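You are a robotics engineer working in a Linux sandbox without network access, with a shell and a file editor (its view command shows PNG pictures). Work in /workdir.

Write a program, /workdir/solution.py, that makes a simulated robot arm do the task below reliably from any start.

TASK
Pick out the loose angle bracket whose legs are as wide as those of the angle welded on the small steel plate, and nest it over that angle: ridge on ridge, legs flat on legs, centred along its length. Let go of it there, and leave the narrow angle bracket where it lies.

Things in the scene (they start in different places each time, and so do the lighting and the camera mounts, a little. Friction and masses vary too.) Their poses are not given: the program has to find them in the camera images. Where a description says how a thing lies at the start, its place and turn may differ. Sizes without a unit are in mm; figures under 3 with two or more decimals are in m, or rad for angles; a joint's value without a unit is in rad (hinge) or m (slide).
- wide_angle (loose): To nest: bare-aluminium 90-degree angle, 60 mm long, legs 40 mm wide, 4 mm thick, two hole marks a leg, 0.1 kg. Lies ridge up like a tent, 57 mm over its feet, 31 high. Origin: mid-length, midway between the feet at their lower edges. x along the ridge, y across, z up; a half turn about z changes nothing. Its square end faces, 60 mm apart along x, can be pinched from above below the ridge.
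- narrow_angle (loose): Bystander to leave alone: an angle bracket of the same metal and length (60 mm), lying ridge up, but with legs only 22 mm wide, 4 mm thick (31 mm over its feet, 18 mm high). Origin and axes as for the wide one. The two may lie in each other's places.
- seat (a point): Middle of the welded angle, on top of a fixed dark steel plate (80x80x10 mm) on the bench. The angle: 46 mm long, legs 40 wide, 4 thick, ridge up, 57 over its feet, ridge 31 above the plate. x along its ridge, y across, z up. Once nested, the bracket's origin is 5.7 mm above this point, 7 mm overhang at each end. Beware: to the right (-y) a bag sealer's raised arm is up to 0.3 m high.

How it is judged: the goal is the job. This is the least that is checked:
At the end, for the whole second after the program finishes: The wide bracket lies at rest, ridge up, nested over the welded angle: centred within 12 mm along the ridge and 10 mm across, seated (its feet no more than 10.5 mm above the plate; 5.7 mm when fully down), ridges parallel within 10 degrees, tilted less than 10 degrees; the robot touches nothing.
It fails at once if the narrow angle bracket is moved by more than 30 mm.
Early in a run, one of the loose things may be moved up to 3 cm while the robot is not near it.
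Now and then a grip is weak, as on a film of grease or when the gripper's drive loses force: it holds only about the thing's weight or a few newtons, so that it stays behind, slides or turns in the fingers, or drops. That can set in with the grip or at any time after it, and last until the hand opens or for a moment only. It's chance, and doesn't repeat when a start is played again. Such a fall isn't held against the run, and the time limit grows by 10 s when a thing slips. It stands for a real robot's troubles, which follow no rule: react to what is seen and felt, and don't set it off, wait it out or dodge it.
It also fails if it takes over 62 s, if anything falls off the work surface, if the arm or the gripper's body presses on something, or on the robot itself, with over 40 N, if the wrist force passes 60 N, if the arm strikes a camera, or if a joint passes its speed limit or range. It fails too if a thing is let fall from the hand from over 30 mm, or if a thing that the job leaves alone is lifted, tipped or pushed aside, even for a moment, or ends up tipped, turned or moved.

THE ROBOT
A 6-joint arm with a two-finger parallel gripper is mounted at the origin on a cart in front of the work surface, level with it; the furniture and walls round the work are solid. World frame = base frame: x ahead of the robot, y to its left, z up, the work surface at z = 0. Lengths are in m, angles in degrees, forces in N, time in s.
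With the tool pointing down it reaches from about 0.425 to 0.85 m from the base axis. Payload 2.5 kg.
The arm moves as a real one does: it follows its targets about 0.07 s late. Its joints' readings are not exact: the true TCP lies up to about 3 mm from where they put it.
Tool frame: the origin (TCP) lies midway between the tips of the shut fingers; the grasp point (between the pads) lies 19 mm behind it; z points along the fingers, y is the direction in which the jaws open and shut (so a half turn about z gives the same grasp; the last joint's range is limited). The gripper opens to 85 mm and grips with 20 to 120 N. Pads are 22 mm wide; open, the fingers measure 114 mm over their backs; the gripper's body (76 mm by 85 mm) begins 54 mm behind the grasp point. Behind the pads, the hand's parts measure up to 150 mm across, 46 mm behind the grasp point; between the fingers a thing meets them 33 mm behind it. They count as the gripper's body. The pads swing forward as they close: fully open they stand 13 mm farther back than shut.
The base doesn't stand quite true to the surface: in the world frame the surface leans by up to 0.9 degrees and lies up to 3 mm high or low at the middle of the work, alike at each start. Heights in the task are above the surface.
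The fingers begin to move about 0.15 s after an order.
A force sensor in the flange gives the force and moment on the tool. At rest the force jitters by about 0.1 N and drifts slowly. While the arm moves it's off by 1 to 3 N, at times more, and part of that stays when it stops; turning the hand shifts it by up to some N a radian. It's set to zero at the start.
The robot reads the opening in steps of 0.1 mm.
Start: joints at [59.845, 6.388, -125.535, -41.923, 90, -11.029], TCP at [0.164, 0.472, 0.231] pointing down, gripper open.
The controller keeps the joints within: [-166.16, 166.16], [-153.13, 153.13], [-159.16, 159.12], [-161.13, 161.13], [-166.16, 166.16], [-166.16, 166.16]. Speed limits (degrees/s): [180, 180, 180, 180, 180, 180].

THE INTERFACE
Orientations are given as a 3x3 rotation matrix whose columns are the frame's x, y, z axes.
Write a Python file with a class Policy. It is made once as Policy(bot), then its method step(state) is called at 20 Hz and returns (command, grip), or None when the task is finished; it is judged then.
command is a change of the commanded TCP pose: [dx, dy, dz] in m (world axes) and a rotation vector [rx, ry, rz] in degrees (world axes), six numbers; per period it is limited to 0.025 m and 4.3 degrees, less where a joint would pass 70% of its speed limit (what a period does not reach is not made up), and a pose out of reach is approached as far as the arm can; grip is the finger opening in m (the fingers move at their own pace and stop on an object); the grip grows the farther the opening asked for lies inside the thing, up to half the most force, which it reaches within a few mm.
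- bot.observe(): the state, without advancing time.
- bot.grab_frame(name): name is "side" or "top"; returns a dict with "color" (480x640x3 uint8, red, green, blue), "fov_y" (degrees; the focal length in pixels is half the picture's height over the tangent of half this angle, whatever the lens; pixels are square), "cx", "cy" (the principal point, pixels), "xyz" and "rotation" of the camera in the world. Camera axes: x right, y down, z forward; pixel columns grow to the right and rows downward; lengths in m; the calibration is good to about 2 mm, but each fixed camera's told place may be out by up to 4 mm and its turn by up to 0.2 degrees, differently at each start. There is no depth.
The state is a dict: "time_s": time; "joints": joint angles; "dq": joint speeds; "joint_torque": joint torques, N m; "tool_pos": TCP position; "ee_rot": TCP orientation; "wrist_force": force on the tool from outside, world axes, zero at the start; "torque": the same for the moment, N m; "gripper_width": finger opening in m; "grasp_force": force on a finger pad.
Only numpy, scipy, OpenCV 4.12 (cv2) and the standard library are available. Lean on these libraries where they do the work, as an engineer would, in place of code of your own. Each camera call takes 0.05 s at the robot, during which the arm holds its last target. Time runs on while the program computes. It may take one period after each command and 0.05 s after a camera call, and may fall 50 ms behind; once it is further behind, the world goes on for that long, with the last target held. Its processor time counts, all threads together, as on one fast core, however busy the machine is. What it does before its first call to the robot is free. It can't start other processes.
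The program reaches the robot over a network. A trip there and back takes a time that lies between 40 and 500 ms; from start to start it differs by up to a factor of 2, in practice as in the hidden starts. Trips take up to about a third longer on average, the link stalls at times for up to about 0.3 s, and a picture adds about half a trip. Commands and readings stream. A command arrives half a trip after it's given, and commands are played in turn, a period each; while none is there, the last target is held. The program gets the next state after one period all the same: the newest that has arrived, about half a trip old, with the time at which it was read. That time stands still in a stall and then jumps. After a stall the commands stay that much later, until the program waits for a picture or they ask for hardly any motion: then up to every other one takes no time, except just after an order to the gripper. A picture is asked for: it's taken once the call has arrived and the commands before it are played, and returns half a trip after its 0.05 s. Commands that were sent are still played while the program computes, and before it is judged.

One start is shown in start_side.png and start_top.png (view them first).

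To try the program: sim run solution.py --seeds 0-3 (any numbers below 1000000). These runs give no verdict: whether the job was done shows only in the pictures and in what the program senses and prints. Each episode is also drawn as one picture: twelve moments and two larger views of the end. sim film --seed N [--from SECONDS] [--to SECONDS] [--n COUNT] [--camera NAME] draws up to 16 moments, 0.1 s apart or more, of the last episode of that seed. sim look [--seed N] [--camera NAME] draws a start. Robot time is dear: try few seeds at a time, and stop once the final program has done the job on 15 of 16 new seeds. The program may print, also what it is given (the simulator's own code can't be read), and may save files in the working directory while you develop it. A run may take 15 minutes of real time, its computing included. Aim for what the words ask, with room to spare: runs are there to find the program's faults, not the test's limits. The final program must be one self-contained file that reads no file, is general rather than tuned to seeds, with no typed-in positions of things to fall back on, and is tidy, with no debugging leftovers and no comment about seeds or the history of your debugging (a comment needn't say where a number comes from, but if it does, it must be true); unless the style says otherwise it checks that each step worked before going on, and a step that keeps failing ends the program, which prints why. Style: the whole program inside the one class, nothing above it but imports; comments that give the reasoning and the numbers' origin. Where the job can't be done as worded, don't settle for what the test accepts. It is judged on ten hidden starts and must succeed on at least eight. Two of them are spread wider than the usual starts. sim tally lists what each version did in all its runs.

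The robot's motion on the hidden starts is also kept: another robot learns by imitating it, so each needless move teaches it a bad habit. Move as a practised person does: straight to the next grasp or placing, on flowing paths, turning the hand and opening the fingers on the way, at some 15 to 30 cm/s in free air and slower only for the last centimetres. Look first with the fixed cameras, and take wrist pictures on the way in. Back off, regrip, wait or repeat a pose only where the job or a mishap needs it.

View /workdir/start_side.png

View /workdir/start_top.png

```bash
cd /workdir; ls -la; sim --help; sim run --help; sim look --help; sim film --help; nproc; python3 -V
```

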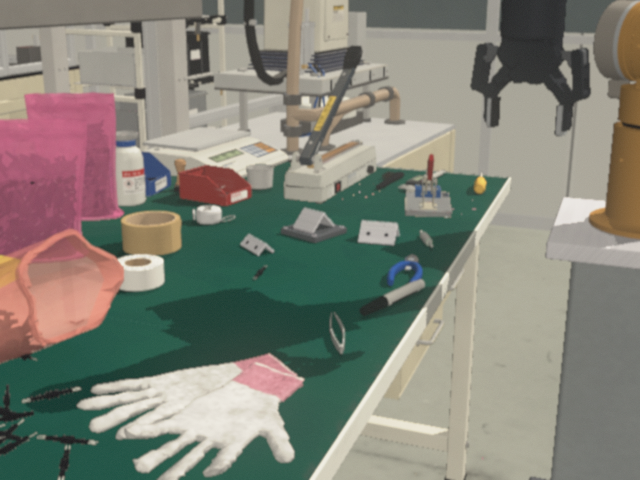

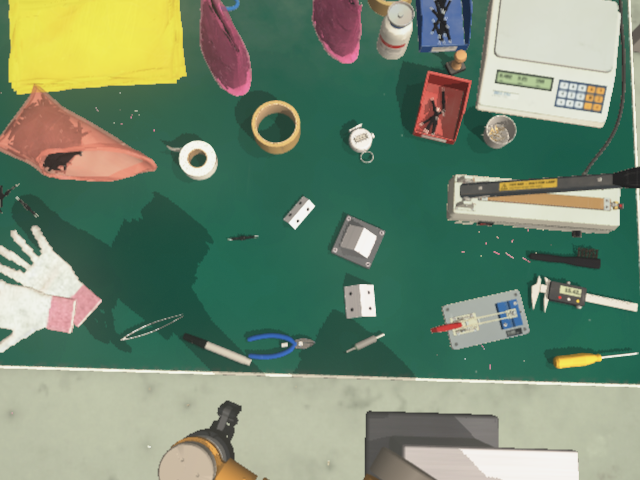

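```text
total 744
drwxr-xr-x  3 agent agent   4096 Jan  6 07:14 .
drwxr-xr-x 23 root  root    4096 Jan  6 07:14 ..
drwxr-xr-x  2 agent agent   4096 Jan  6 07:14 pics
-rw-r--r--  1 agent agent 410988 Jan  1  1970 start_side.png
-rw-r--r--  1 agent agent 333716 Jan  1  1970 start_top.png
usage: sim [-h] {run,look,film,tally} ...

positional arguments:
  {run,look,film,tally}

options:
  -h, --help            show this help message and exit
usage: sim run [-h] [--seeds SEEDS] [--film] program

positional arguments:
  program

options:
  -h, --help     show this help message and exit
  --seeds SEEDS
  --film
usage: sim look [-h] [--seed SEED] [--camera CAMERA]

options:
  -h, --help       show this help message and exit
  --seed SEED
  --camera CAMERA
usage: sim film [-h] [--seed SEED] [--from START] [--to STOP] [--n N]
                [--camera CAMERA]

options:
  -h, --help       show this help message and exit
  --seed SEED
  --from START
  --to STOP
  --n N
  --camera CAMERA
4
Python 3.13.15
```

```bash
cd /workdir; mkdir -p dev data; cat > dev/cap.py <<'E'
import numpy as np, pickle, time, os
class Policy:
    def __init__(s,bot):
        s.bot=bot
    def step(s,st):
        fr={}
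        for n in ('top','side'):
            fr[n]=s.bot.grab_frame(n); print(s.bot.observe()['time_s'])
        fr['top2']=s.bot.grab_frame('top')
        k=len([f for f in os.listdir('/workdir/data') if f.startswith('c')])
        pickle.dump(fr,open('/workdir/data/c%02d_%d.pkl'%(k,int(abs(fr['top']['xyz'][0])*1e6)),'wb'))
        print({n:{a:b for a,b in f.items() if a!='color'} for n,f in fr.items() if n!='top2'})
        if k==0: print(st)
        return None
E
time sim run dev/cap.py --seeds 0-3; ls data pics
```

```text
seed 0: ran (2.11 s)
  peaks (forces smoothed over 0.04 s; joint_speed as a share of its limit): {'wrist_N': 0.28, 'joint_speed': 0.0}
  printed:
    0.1917
    0.4667
    {'top': {'fov_y': 36.622390865928416, 'cx': 314.15335432515695, 'cy': 243.9420289353613, 'xyz': array([0.3128018 , 0.33559147, 1.34233774]), 'rotation': array([[ 0.00405018, -0.98820755,  0.15306677],
           [-0.99998485, -0.00343174,  0.00430431],
           [-0.00372826, -0.15308189, -0.98820647]])}, 'side': {'fov_y': 31.99560401915889, 'cx': 318.6225192667617, 'cy': 226.08414154615681, 'xyz': array([0.04914373, 1.51551032, 0.41715432]), 'rotation': array([[-0.93933641, -0.07666019,  0.33432069],
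           [-0.34235098,  0.26935259, -0.90013609],
           [-0.02104554, -0.95998562, -0.27925739]])}}
    {'time_s': 0.0, 'joints': array([  59.84261418,    6.67505099, -125.94295546,  -41.66723979,
             90.00047103,  -11.03054601]), 'dq': array([ 0.04716635, -0.27758389,  0.2976437 , -0.35289739, -0.06608929,
           -0.02019193]), 'joint_torque': array([ 1.14369148e-01, -2.58160794e+01,  1.96534604e+01, -5.75067320e+00,
           -5.19443925e-03,  9.55162660e-03]), 'tool_pos': array([0.16152475, 0.46842128, 0.2246638 ]), 'ee_rot': array([[ 0.32759264,  0.94478222, -0.00834317],
           [ 0.9446787 , -0.32768341, -0.0143432 ],
           [-0.01628512, -0.00318289, -0.99986232]]), 'wrist_force': array([0., 0., 0.]), 'torque': array([-3.11766288e-05, -4.38665128e-04,  2.65353098e-04]), 'grasp_force': 0.0, 'gripper_width': 0.08536200000000001}
seed 1: ran (2.22 s)
  peaks (forces smoothed over 0.04 s; joint_speed as a share of its limit): {'wrist_N': 0.28, 'joint_speed': 0.0}
  printed:
    0.2083
    0.5167
    {'top': {'fov_y': 36.622390865928416, 'cx': 314.15335432515695, 'cy': 243.9420289353613, 'xyz': array([0.31506263, 0.32416349, 1.33938175]), 'rotation': array([[-1.92564514e-02, -9.91517781e-01,  1.28536682e-01],
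           [-9.99814440e-01,  1.91639482e-02, -1.95650600e-03],
           [-5.23359823e-04, -1.28550506e-01, -9.91702825e-01]])}, 'side': {'fov_y': 31.99560401915889, 'cx': 318.6225192667617, 'cy': 226.08414154615681, 'xyz': array([0.06658335, 1.52057152, 0.44021339]), 'rotation': array([[-0.94501814, -0.08590013,  0.31553429],
           [-0.32671867,  0.28927688, -0.89976319],
           [-0.013987  , -0.95338348, -0.30143707]])}}
seed 2: ran (2.29 s)
  peaks (forces smoothed over 0.04 s; joint_speed as a share of its limit): {'wrist_N': 0.28, 'joint_speed': 0.0}
  printed:
    0.275
    0.5917
    {'top': {'fov_y': 36.622390865928416, 'cx': 314.15335432515695, 'cy': 243.9420289353613, 'xyz': array([0.29948088, 0.3174356 , 1.36591761]), 'rotation': array([[-0.02882181, -0.98855715,  0.14806774],
           [-0.99950439,  0.03037771,  0.00825689],
           [-0.01266036, -0.14775638, -0.98894275]])}, 'side': {'fov_y': 31.99560401915889, 'cx': 318.6225192667617, 'cy': 226.08414154615681, 'xyz': array([0.07112904, 1.51431849, 0.43492618]), 'rotation': array([[-0.9378599 , -0.07447556,  0.33892802],
           [-0.34578742,  0.28262233, -0.89473777],
           [-0.02915253, -0.95633572, -0.29081286]])}}
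seed 3: ran (2.03 s)
  peaks (forces smoothed over 0.04 s; joint_speed as a share of its limit): {'wrist_N': 0.28, 'joint_speed': 0.0}
  printed:
    0.175
    0.4417
    {'top': {'fov_y': 36.622390865928416, 'cx': 314.15335432515695, 'cy': 243.9420289353613, 'xyz': array([0.3149814 , 0.31691282, 1.36131171]), 'rotation': array([[-0.01245556, -0.99064576,  0.13588904],
           [-0.99985608,  0.01390465,  0.00971981],
           [-0.01151838, -0.13574842, -0.99067638]])}, 'side': {'fov_y': 31.99560401915889, 'cx': 318.6225192667617, 'cy': 226.08414154615681, 'xyz': array([0.0487494 , 1.51099098, 0.4311688 ]), 'rotation': array([[-0.92908176, -0.12904945,  0.34663139],
           [-0.36924768,  0.26907514, -0.889525  ],
           [ 0.02152282, -0.95443429, -0.29764402]])}}
4 run
data:
c00_312801.pkl
c01_314981.pkl
c02_315062.pkl
c03_299480.pkl

pics:

real	0m5.797s
user	0m0.023s
sys	0m0.000s
```

```bash
cd /workdir; sed -i "s/^        print({n.*$//; s/if k==0: print(st)//" dev/cap.py; sim run dev/cap.py --seeds 4-15 | tail -3; ls data pics; cat > dev/mont.py <<'E'
import pickle,glob,cv2,numpy as np
fs=sorted(glob.glob('data/c*.pkl'))
T=[];S=[]
for f in fs:
    d=pickle.load(open(f,'rb'))
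    T.append(cv2.resize(d['top']['color'][140:380,220:460,::-1],None,fx=2,fy=2,interpolation=cv2.INTER_CUBIC))
    S.append(cv2.resize(d['side']['color'][150:310,200:440,::-1],None,fx=2,fy=2,interpolation=cv2.INTER_CUBIC))
for n,L in(('T',T),('S',S)):
    cv2.imwrite(f'dev/{n}.png',np.vstack([np.hstack(L[i:i+4]) for i in range(0,16,4)]))
E
python3 dev/mont.py
```

View /workdir/dev/T.png

View /workdir/dev/S.png

```text
    0.2
    0.525
12 run
data:
c00_312801.pkl
c01_314981.pkl
c02_315062.pkl
c03_299480.pkl
c04_290531.pkl
c05_316852.pkl
c06_299198.pkl
c07_316899.pkl
c08_286882.pkl
c09_292653.pkl
c10_302980.pkl
c11_289485.pkl
c12_296166.pkl
c13_314402.pkl
c14_290684.pkl
c15_293060.pkl

pics:
```

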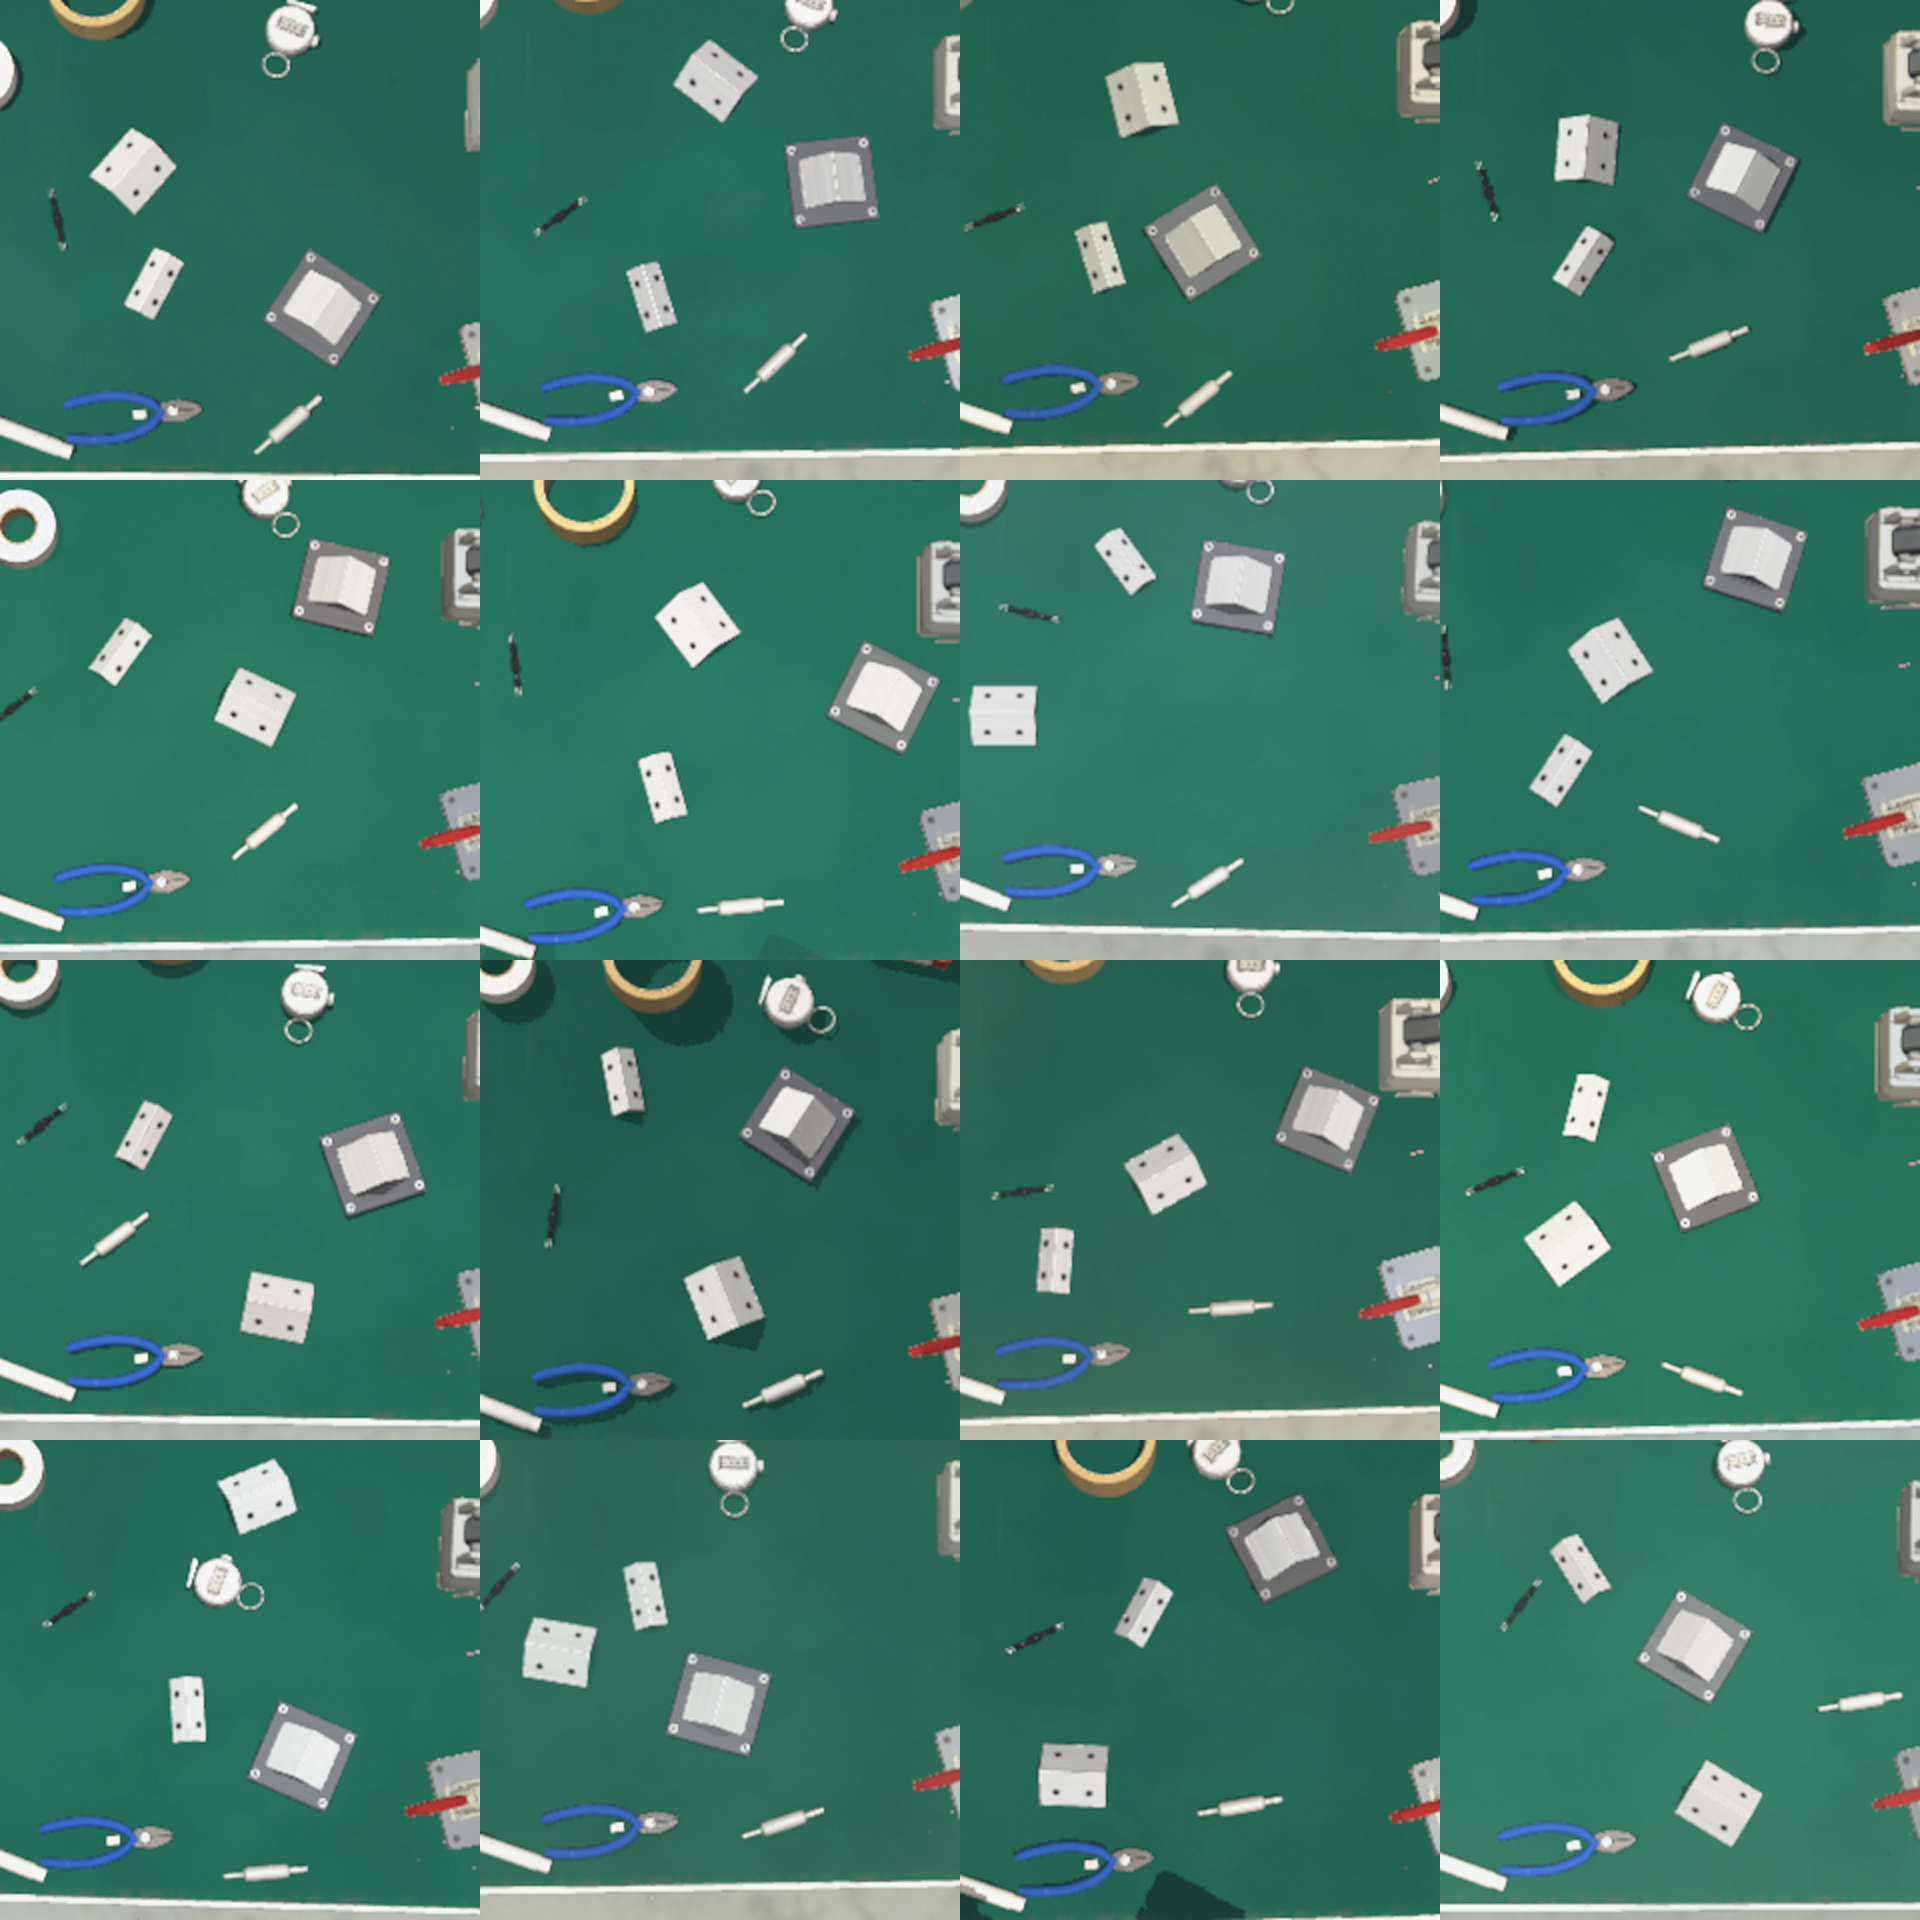

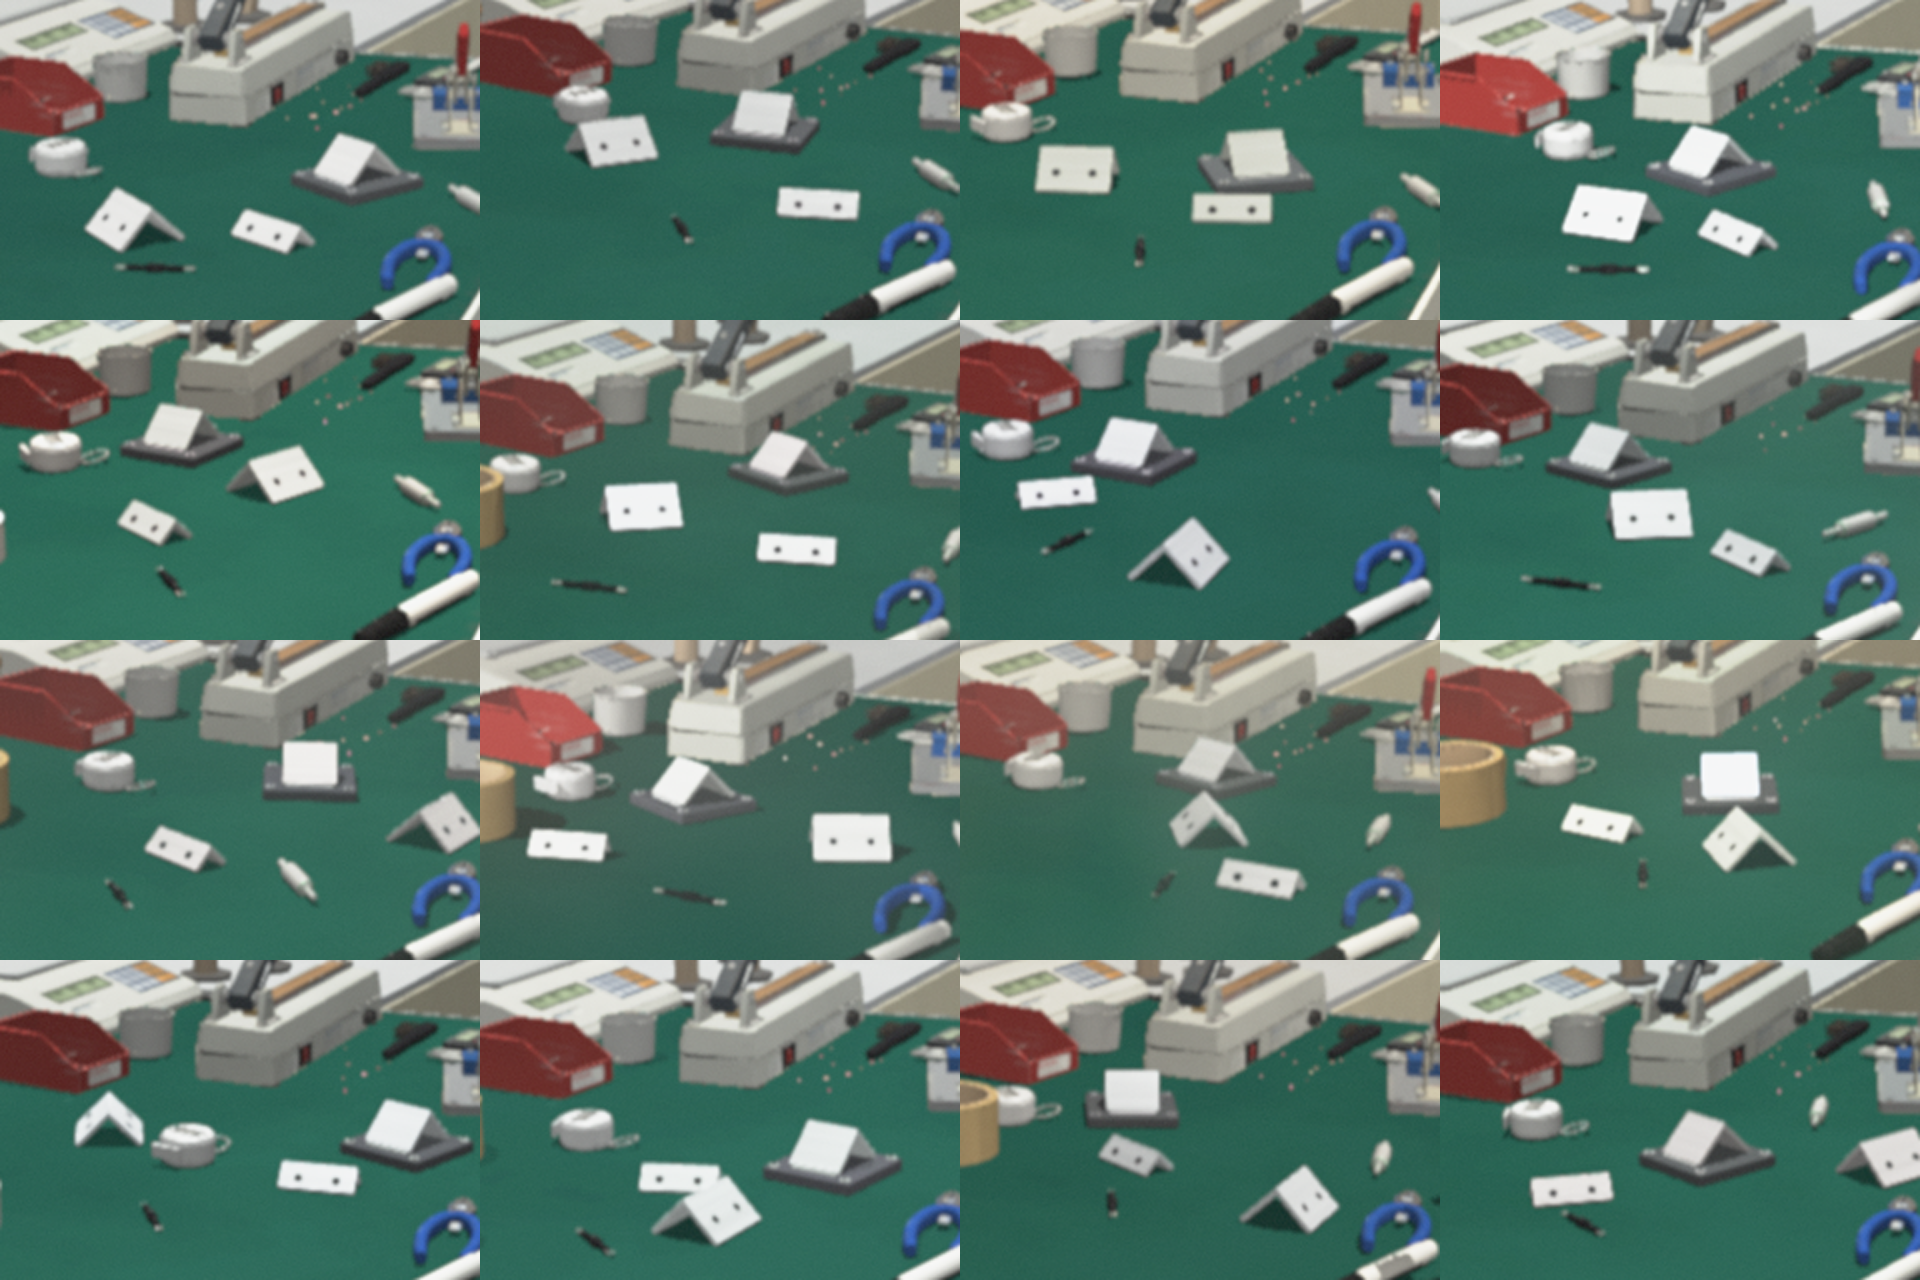

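```bash
cd /workdir; python3 -c "import scipy,numpy;print(scipy.__version__,numpy.__version__)"; cat > dev/z.py <<'E'
import pickle,glob,cv2,numpy as np
fs=sorted(glob.glob('data/c*.pkl'))
D=[pickle.load(open(f,'rb')) for f in fs]
z=lambda im,x,y:cv2.resize(im[y-30:y+30,x-30:x+30,::-1],None,fx=8,fy=8,interpolation=cv2.INTER_NEAREST)
cv2.imwrite('dev/z.png',np.vstack([np.hstack([z(D[0]['top']['color'],287,225),z(D[0]['top']['color'],381,294),z(D[9]['top']['color'],342,309)]),np.hstack([z(D[0]['side']['color'],267,260),z(D[0]['side']['color'],378,235),z(D[6]['side']['color'],310,267)])]))
for d in D[:4]:
    m=d['top']['color'].min(2).astype(float)
    xs=np.arange(5,635,10);ys=[]
    for x in xs:
        c=m[340:410,x]; g=np.diff(c); ok=np.where((c[:-1]<70)&(c[1:]>=70))[0]
        i=ok[-1] if len(ok) else 0
        ys.append(i+(120-c[i-1])*0+ (c[i-1:i+3].max()*4-c[i-1:i+3].sum())/max(1,c[i-1:i+3].max()-c[i-1]) if i>1 else np.nan)
    ys=np.array(ys);k=np.isfinite(ys)
    for _ in range(5):
        p=np.polyfit(xs[k]-320,ys[k],2); r=ys-np.polyval(p,xs-320); k=np.abs(r)<max(1,2*np.std(r[k]))
    print(p[0]*320**2,k.sum(), np.abs(d['top']['color'].astype(int)-d['top2']['color']).mean())
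E
python3 dev/z.py
```

View /workdir/dev/z.png

```text
1.16.1 2.3.5
0.39470528709196084 60 0.37766059027777776
0.07594137551583031 58 0.3843088107638889
-0.05709749380381307 52 0.3908745659722222
0.19725211818211094 51 0.394384765625
```

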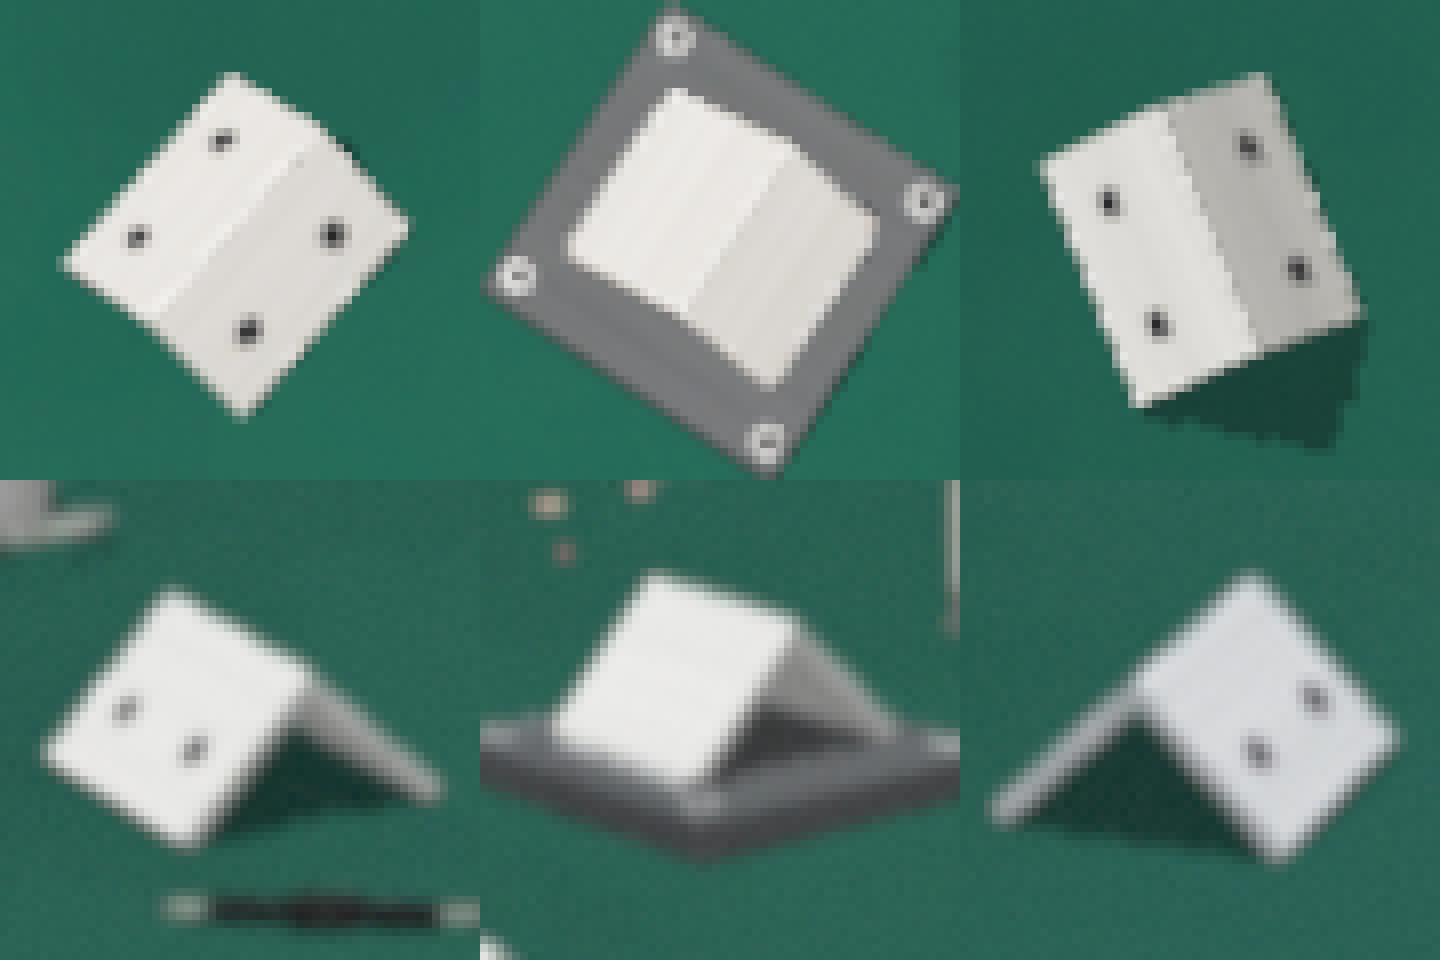

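```bash
cd /workdir; cat > dev/vis.py <<'E'
import cv2, numpy as np
from scipy.optimize import minimize
from scipy.spatial.transform import Rotation
from scipy.stats import qmc
class V:
    def __init__(s):
        s.wide=s.angle_model(.060,.040,hole_at=.024)
        s.narrow=s.angle_model(.060,.022,hole_at=.0132)
        s.seat=s.angle_model(.046,.040)
        s.spread=2*qmc.Sobol(6,seed=0).random(4096)-1
    @staticmethod
    def angle_model(length,leg,hole_at=None):
        a,t,h=leg/2**.5,.004/2**.5,length/2
        prof=np.array([(0,a+t),(a,t),(a-t,0),(0,a-t),(t-a,0),(-a,t)])
        step=np.roll(prof,-1,0)-prof
        nrm=np.c_[np.zeros(6),-step[:,1],step[:,0]]/np.hypot(*step.T)[:,None]
        corners=np.vstack([np.c_[np.full(6,x),prof] for x in (-h,h)])
        normals=np.vstack([nrm,[-1,0,0],[1,0,0]])
        offs=np.r_[(nrm*corners[:6]).sum(1),h,h]
        edges=[]
        for i in range(6):
            j=(i+1)%6
            edges+=[(i,i+6,i,(i-1)%6),(j,i,i,6),(i+6,j+6,i,7)]
        holes=np.zeros((0,3))
        if hole_at:
            d=hole_at/2**.5
            holes=np.array([(x,y,a+t-d) for y in(d,-d) for x in(-.016,.016)])
        return dict(points=np.vstack([corners,holes]),normals=normals,offs=offs,edges=np.array(edges).T,holes=len(holes))
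    @staticmethod
    def prepare(fr):
        c=fr['color']
        g=np.sqrt(np.minimum(np.minimum(c[...,0],c[...,1]),c[...,2]),dtype=np.float32)
        maps=[]
        for sg in (1.6,.7):
            b=cv2.GaussianBlur(g,(0,0),sg)
            spot=cv2.GaussianBlur(cv2.morphologyEx(g,cv2.MORPH_BLACKHAT,np.ones((5,5))),(0,0),sg)
            maps.append(cv2.merge([cv2.Sobel(b,-1,1,0,scale=(sg+.7)/16),cv2.Sobel(b,-1,0,1,scale=(sg+.7)/16),spot*(sg+.3)**2/2]))
        return dict(maps=maps,xyz=np.array(fr['xyz']),R=np.array(fr['rotation']),f=240/np.tan(np.radians(fr['fov_y'])/2),c=np.array([fr['cx'],fr['cy']]),color=c,grey=g)
    @staticmethod
    def project(v,p):
        q=(p-v['xyz'])@v['R']
        return v['f']*q[...,:2]/q[...,2:]+v['c']
    def score(s,m,v,poses,level=1,draw=None):
        R=Rotation.from_euler('ZYX',poses[:,3:]).as_matrix()
        uv=s.project(v,m['points']@R.transpose(0,2,1)+poses[:,None,:3]).astype(np.float32)
        eye=((v['xyz']-poses[:,:3])[:,None]@R)[:,0]
        facing=(eye@m['normals'].T-m['offs'])/np.linalg.norm(eye,axis=1,keepdims=True)
        a,b,l,r=m['edges']
        front=(facing>0).astype(np.float32)
        side=front[:,l]-front[:,r]
        inner=front*np.array([0,0,1,1,0,0,0,0],np.float32)
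        side*=1-np.maximum(inner[:,l],inner[:,r])
        d=uv[:,b]-uv[:,a]
        L=np.hypot(d[...,0],d[...,1])+1e-6
        t=np.float32([.12,.31,.5,.69,.88])
        pts=uv[:,a,None]+d[:,:,None]*t[:,None]
        g=cv2.remap(v['maps'][level],pts.reshape(len(poses),-1,2),None,cv2.INTER_LINEAR).reshape(*pts.shape[:3],3)
        n=d*(side/L)[...,None]
        step=g[...,0]*n[...,1,None]-g[...,1]*n[...,0,None]
        step=-step*s.SG
        w=L*np.abs(side)
        e=(np.tanh(np.maximum(step,-.1)).mean(2)*w).sum(1)/w.sum(1)
        if draw is not None:
            im,k,o=draw
            for i in np.flatnonzero(side[0]): cv2.line(im,*[tuple(np.int32(((p+.5-o)*k-.5)*16)) for p in (uv[0,a[i]],uv[0,b[i]])],(0,0,255),1,cv2.LINE_AA,4)
            for i in range(m['holes']):
                if facing[0,[0,0,5,5][i]]>.2: cv2.circle(im,tuple(np.int32((uv[0,12+i]+.5-o)*k)),2,(255,0,255),-1)
        if not m['holes']: return e
        dark=cv2.remap(v['maps'][level],np.ascontiguousarray(uv[:,12:]),None,cv2.INTER_LINEAR)[...,2]
        w=np.clip(facing[:,[0,0,5,5]]-.15,0,.3)
        return (e+(np.tanh(dark)*w).sum(1)/2)/(1+w.sum(1)/2)
    SG=1
    def fit(s,m,views,pose,axes,n=512,starts=2):
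        axes=np.array(axes,float)
        def sc(x,level): 
            P=pose+np.atleast_2d(x)@axes
            return sum(s.score(m,v,P,level) for v in views)/len(views)
        X=s.spread[:n,:len(axes)]
        S=sc(X,0)
        unit=1/(np.linalg.norm(axes[:,:3],axis=1)+.03*np.linalg.norm(axes[:,3:],axis=1))
        seeds=[]
        for _ in range(starts):
            x=X[S.argmax()]; seeds.append(x)
            S=np.where(np.linalg.norm((X-x)/unit,axis=1)<.008,-1,S)
        x=np.array(seeds)
        for i,rad in enumerate(np.geomspace(.005,.0003,10)):
            C=x[:,None]+np.vstack([np.zeros(len(axes)),s.spread[64*i:64*i+63,:len(axes)]])*unit*rad
            S=sc(C.reshape(-1,len(axes)),int(i>1)).reshape(len(x),-1)
            x=C[np.arange(len(x)),S.argmax(1)]
        k=S.max(1).argmax()
        return pose+x[k]@axes,S.max()
    def ground(s,v,uv,z):
        r=np.c_[(uv-v['c'])/v['f'],np.ones(len(uv))]@v['R'].T
        return v['xyz']+r*((z-v['xyz'][2])/r[:,2:])
    def blobs(s,v):
        c=v['color']
        hsv=cv2.cvtColor(c,cv2.COLOR_RGB2HSV)
        mask=cv2.inRange(hsv,(0,0,110),(180,70,255))
        mask=cv2.morphologyEx(mask,cv2.MORPH_CLOSE,np.ones((3,3)))
        mask=cv2.morphologyEx(mask,cv2.MORPH_OPEN,np.ones((7,7)))
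        _,_,st,ce=cv2.connectedComponentsWithStats(mask)
        p=s.ground(v,ce,.015); r=np.hypot(*p[:,:2].T)
        return p[(st[:,4]>200)&(st[:,4]<4000)&(r>.4)&(r<.88)&(p[:,0]>.35)]
E
cat > dev/t1.py <<'E'
import sys;sys.path.insert(0,'dev')
from vis import *
import pickle,glob,time
np.set_printoptions(precision=3,suppress=True,linewidth=200)
V_=V();tiles=[]
for f in sorted(glob.glob('data/c*.pkl')):
    d=pickle.load(open(f,'rb'));t0=time.process_time()
    T=V_.prepare(d['top']);S=V_.prepare(d['side']);t1=time.process_time()
    B=V_.blobs(T);row=[]
    print(f,len(B))
    for name,z in(('wide',0),('narrow',0),('seat',.01)):
        m=getattr(V_,name)
        r=sorted([V_.fit(m,[T],np.r_[b[:2],z,0,0,0],[[.008,0,0,0,0,0],[0,.008,0,0,0,0],[0,0,0,np.pi/2,0,0]]) for b in B],key=lambda x:-x[1])
        p=r[0][0]
        q,sc=V_.fit(m,[S],p,[np.r_[S['R'][:,0]*.02,0,0,0],[0,0,.015,0,0,0]],256)
        print('  ',name,p[:2],np.degrees(p[3]).round(),np.array([x[1] for x in r[:3]]),'side %.1f %.1f %.2f'%((q-p)[:3]@S['R'][:,0]*1e3,(q-p)[2]*1e3,sc))
        for v,pp in((T,p),(S,q)):
            o=np.int32(V_.project(v,pp[:3]+[0,0,.015]))-26
            im=cv2.resize(v['color'][o[1]:o[1]+52,o[0]:o[0]+52,::-1],None,fx=6,fy=6,interpolation=cv2.INTER_CUBIC)
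            V_.score(m,v,pp[None],draw=(im,6,o));row.append(im)
    print('  t',t1-t0,time.process_time()-t1)
    tiles.append(np.hstack(row))
cv2.imwrite('dev/z.png',np.vstack([tiles[i] for i in(0,3,9,10,13)]))
E
python3 dev/t1.py
```

View /workdir/dev/z.png

```text
data/c00_312801.pkl 9
   wide [ 0.437 -0.086] 24.0 [0.294 0.292 0.265] side 6.4 3.6 0.24
   narrow [0.643 0.534] 50.0 [0.324 0.303 0.299] side -16.8 7.8 0.15
   seat [ 0.66  -0.204] 7.0 [0.25  0.245 0.2  ] side 13.6 8.7 0.24
  t 0.01829304399999998 0.287362471
data/c01_314981.pkl 6
   wide [ 0.438 -0.089] 21.0 [0.319 0.287 0.265] side 25.0 -1.7 0.26
   narrow [ 0.45 -0.09] -4.0 [0.293 0.293 0.249] side 33.2 -6.4 0.26
   seat [ 0.446 -0.082] 26.0 [0.256 0.167 0.127] side -13.3 15.0 0.23
  t 0.01795279400000016 0.20112141500000003
data/c02_315062.pkl 9
   wide [ 0.435 -0.079] 20.0 [0.309 0.284 0.225] side 9.5 16.2 0.22
   narrow [ 0.571 -0.262] 1.0 [0.374 0.329 0.303] side 14.0 -14.0 0.24
   seat [ 0.44  -0.074] 28.0 [0.256 0.219 0.213] side -19.1 12.8 0.24
  t 0.011776578999999954 0.28895885099999985
data/c03_299480.pkl 10
   wide [0.674 0.178] -62.0 [0.305 0.302 0.291] side -0.5 8.9 0.28
   narrow [ 0.593 -0.267] 4.0 [0.388 0.319 0.297] side 17.7 3.2 0.10
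   seat [ 0.661 -0.178] 6.0 [0.269 0.251 0.227] side -15.1 -2.5 0.22
  t 0.008932597000000042 0.32326520800000025
data/c04_290531.pkl 10
   wide [ 0.434 -0.084] 23.0 [0.345 0.288 0.24 ] side 29.4 -6.8 0.32
   narrow [ 0.574 -0.267] 5.0 [0.347 0.321 0.304] side 12.9 -17.7 0.20
   seat [ 0.66  -0.218] 8.0 [0.292 0.267 0.216] side 2.0 12.1 0.23
  t 0.00900369699999981 0.315986793
data/c05_316852.pkl 10
   wide [ 0.429 -0.083] 22.0 [0.31  0.296 0.243] side 23.5 -10.3 0.27
   narrow [ 0.645 -0.197] -89.0 [0.315 0.305 0.297] side -16.5 21.0 0.34
   seat [ 0.649 -0.19 ] 5.0 [0.269 0.246 0.227] side 10.3 19.2 0.21
  t 0.008825637000000164 0.3139252589999999
data/c06_299198.pkl 10
   wide [ 0.437 -0.087] 22.0 [0.317 0.281 0.197] side 11.7 13.7 0.24
   narrow [ 0.575 -0.27 ] -0.0 [0.344 0.299 0.286] side 16.9 -16.7 0.26
   seat [ 0.66  -0.179] 6.0 [0.247 0.245 0.202] side -11.3 4.4 0.23
  t 0.008079965999999938 0.3137786
data/c07_316899.pkl 11
   wide [ 0.439 -0.084] 22.0 [0.346 0.319 0.299] side 7.3 10.1 0.19
   narrow [ 0.45  -0.087] -3.0 [0.319 0.3   0.298] side 30.4 -8.6 0.23
   seat [ 0.445 -0.079] 29.0 [0.262 0.229 0.218] side 30.2 -13.2 0.34
  t 0.009060376999999953 0.3440489430000002
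data/c08_286882.pkl 10
   wide [ 0.44  -0.084] 22.0 [0.346 0.29  0.285] side 29.2 -16.1 0.28
   narrow [ 0.663 -0.209] -86.0 [0.323 0.316 0.294] side -9.8 11.9 0.32
   seat [ 0.669 -0.221] 10.0 [0.282 0.267 0.237] side 18.8 5.4 0.23
  t 0.008729546000000088 0.31164170199999974
data/c09_292653.pkl 9
   wide [ 0.76  -0.023] -5.0 [0.351 0.327 0.289] side 8.1 -31.5 0.13
   narrow [ 0.65  -0.197] -86.0 [0.323 0.293 0.292] side -15.0 -8.4 0.11
   seat [ 0.655 -0.199] 6.0 [0.291 0.276 0.21 ] side 1.0 20.8 0.22
  t 0.007769365999999778 0.28238913499999985
data/c10_302980.pkl 7
   wide [ 0.436 -0.082] 21.0 [0.32  0.293 0.261] side 6.0 6.3 0.20
   narrow [ 0.448 -0.083] -5.0 [0.323 0.29  0.278] side 1.5 20.1 0.21
   seat [ 0.445 -0.076] 27.0 [0.264 0.195 0.181] side -18.7 7.7 0.15
  t 0.008824197000000034 0.226916836
data/c11_289485.pkl 10
   wide [ 0.436 -0.085] 21.0 [0.326 0.291 0.24 ] side 10.1 17.9 0.24
   narrow [ 0.574 -0.269] 7.0 [0.34  0.306 0.302] side 17.7 -11.4 0.16
   seat [ 0.659 -0.199] 6.0 [0.282 0.263 0.21 ] side -12.6 6.4 0.21
  t 0.00834709599999961 0.3115331380000006
data/c12_296166.pkl 10
   wide [ 0.436 -0.082] 21.0 [0.324 0.277 0.271] side 30.4 -6.1 0.33
   narrow [ 0.446 -0.084] -2.0 [0.32  0.309 0.3  ] side 27.8 -8.9 0.29
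   seat [ 0.437 -0.079] 24.0 [0.283 0.266 0.206] side 24.2 -14.0 0.39
  t 0.008752546999999389 0.31923632300000016
data/c13_314402.pkl 8
   wide [ 0.439 -0.085] 21.0 [0.326 0.293 0.259] side 13.1 10.9 0.23
   narrow [0.544 0.356] 9.0 [0.291 0.28  0.273] side -18.5 -18.2 0.24
   seat [ 0.433 -0.084] 20.0 [0.252 0.197 0.196] side 26.1 -14.2 0.36
  t 0.008940346999999349 0.2614451010000005
data/c14_290684.pkl 7
   wide [ 0.436 -0.081] 22.0 [0.319 0.292 0.229] side 5.1 10.5 0.26
   narrow [ 0.451 -0.084] -6.0 [0.294 0.286 0.251] side -4.3 15.3 0.22
   seat [ 0.444 -0.075] 28.0 [0.262 0.207 0.191] side -16.0 9.8 0.22
  t 0.008060556000000219 0.22593678399999995
data/c15_293060.pkl 8
   wide [0.364 0.255] 59.0 [0.286 0.265 0.26 ] side -5.5 -18.2 0.15
   narrow [ 0.657 -0.205] 93.0 [0.308 0.304 0.283] side 0.2 22.8 0.38
   seat [ 0.661 -0.197] 7.0 [0.264 0.22  0.199] side -11.2 -3.9 0.25
  t 0.009014536999999656 0.25854629100000004
Traceback (most recent call last):
  File "/workdir/dev/t1.py", line 23, in <module>
    cv2.imwrite('dev/z.png',np.vstack([tiles[i] for i in(0,3,9,10,13)]))
                            ~~~~~~~~~^^^^^^^^^^^^^^^^^^^^^^^^^^^^^^^^^^
ValueError: all the input array dimensions except for the concatenation axis must match exactly, but along dimension 1, the array at index 0 has size 1872 and the array at index 1 has size 1800
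```

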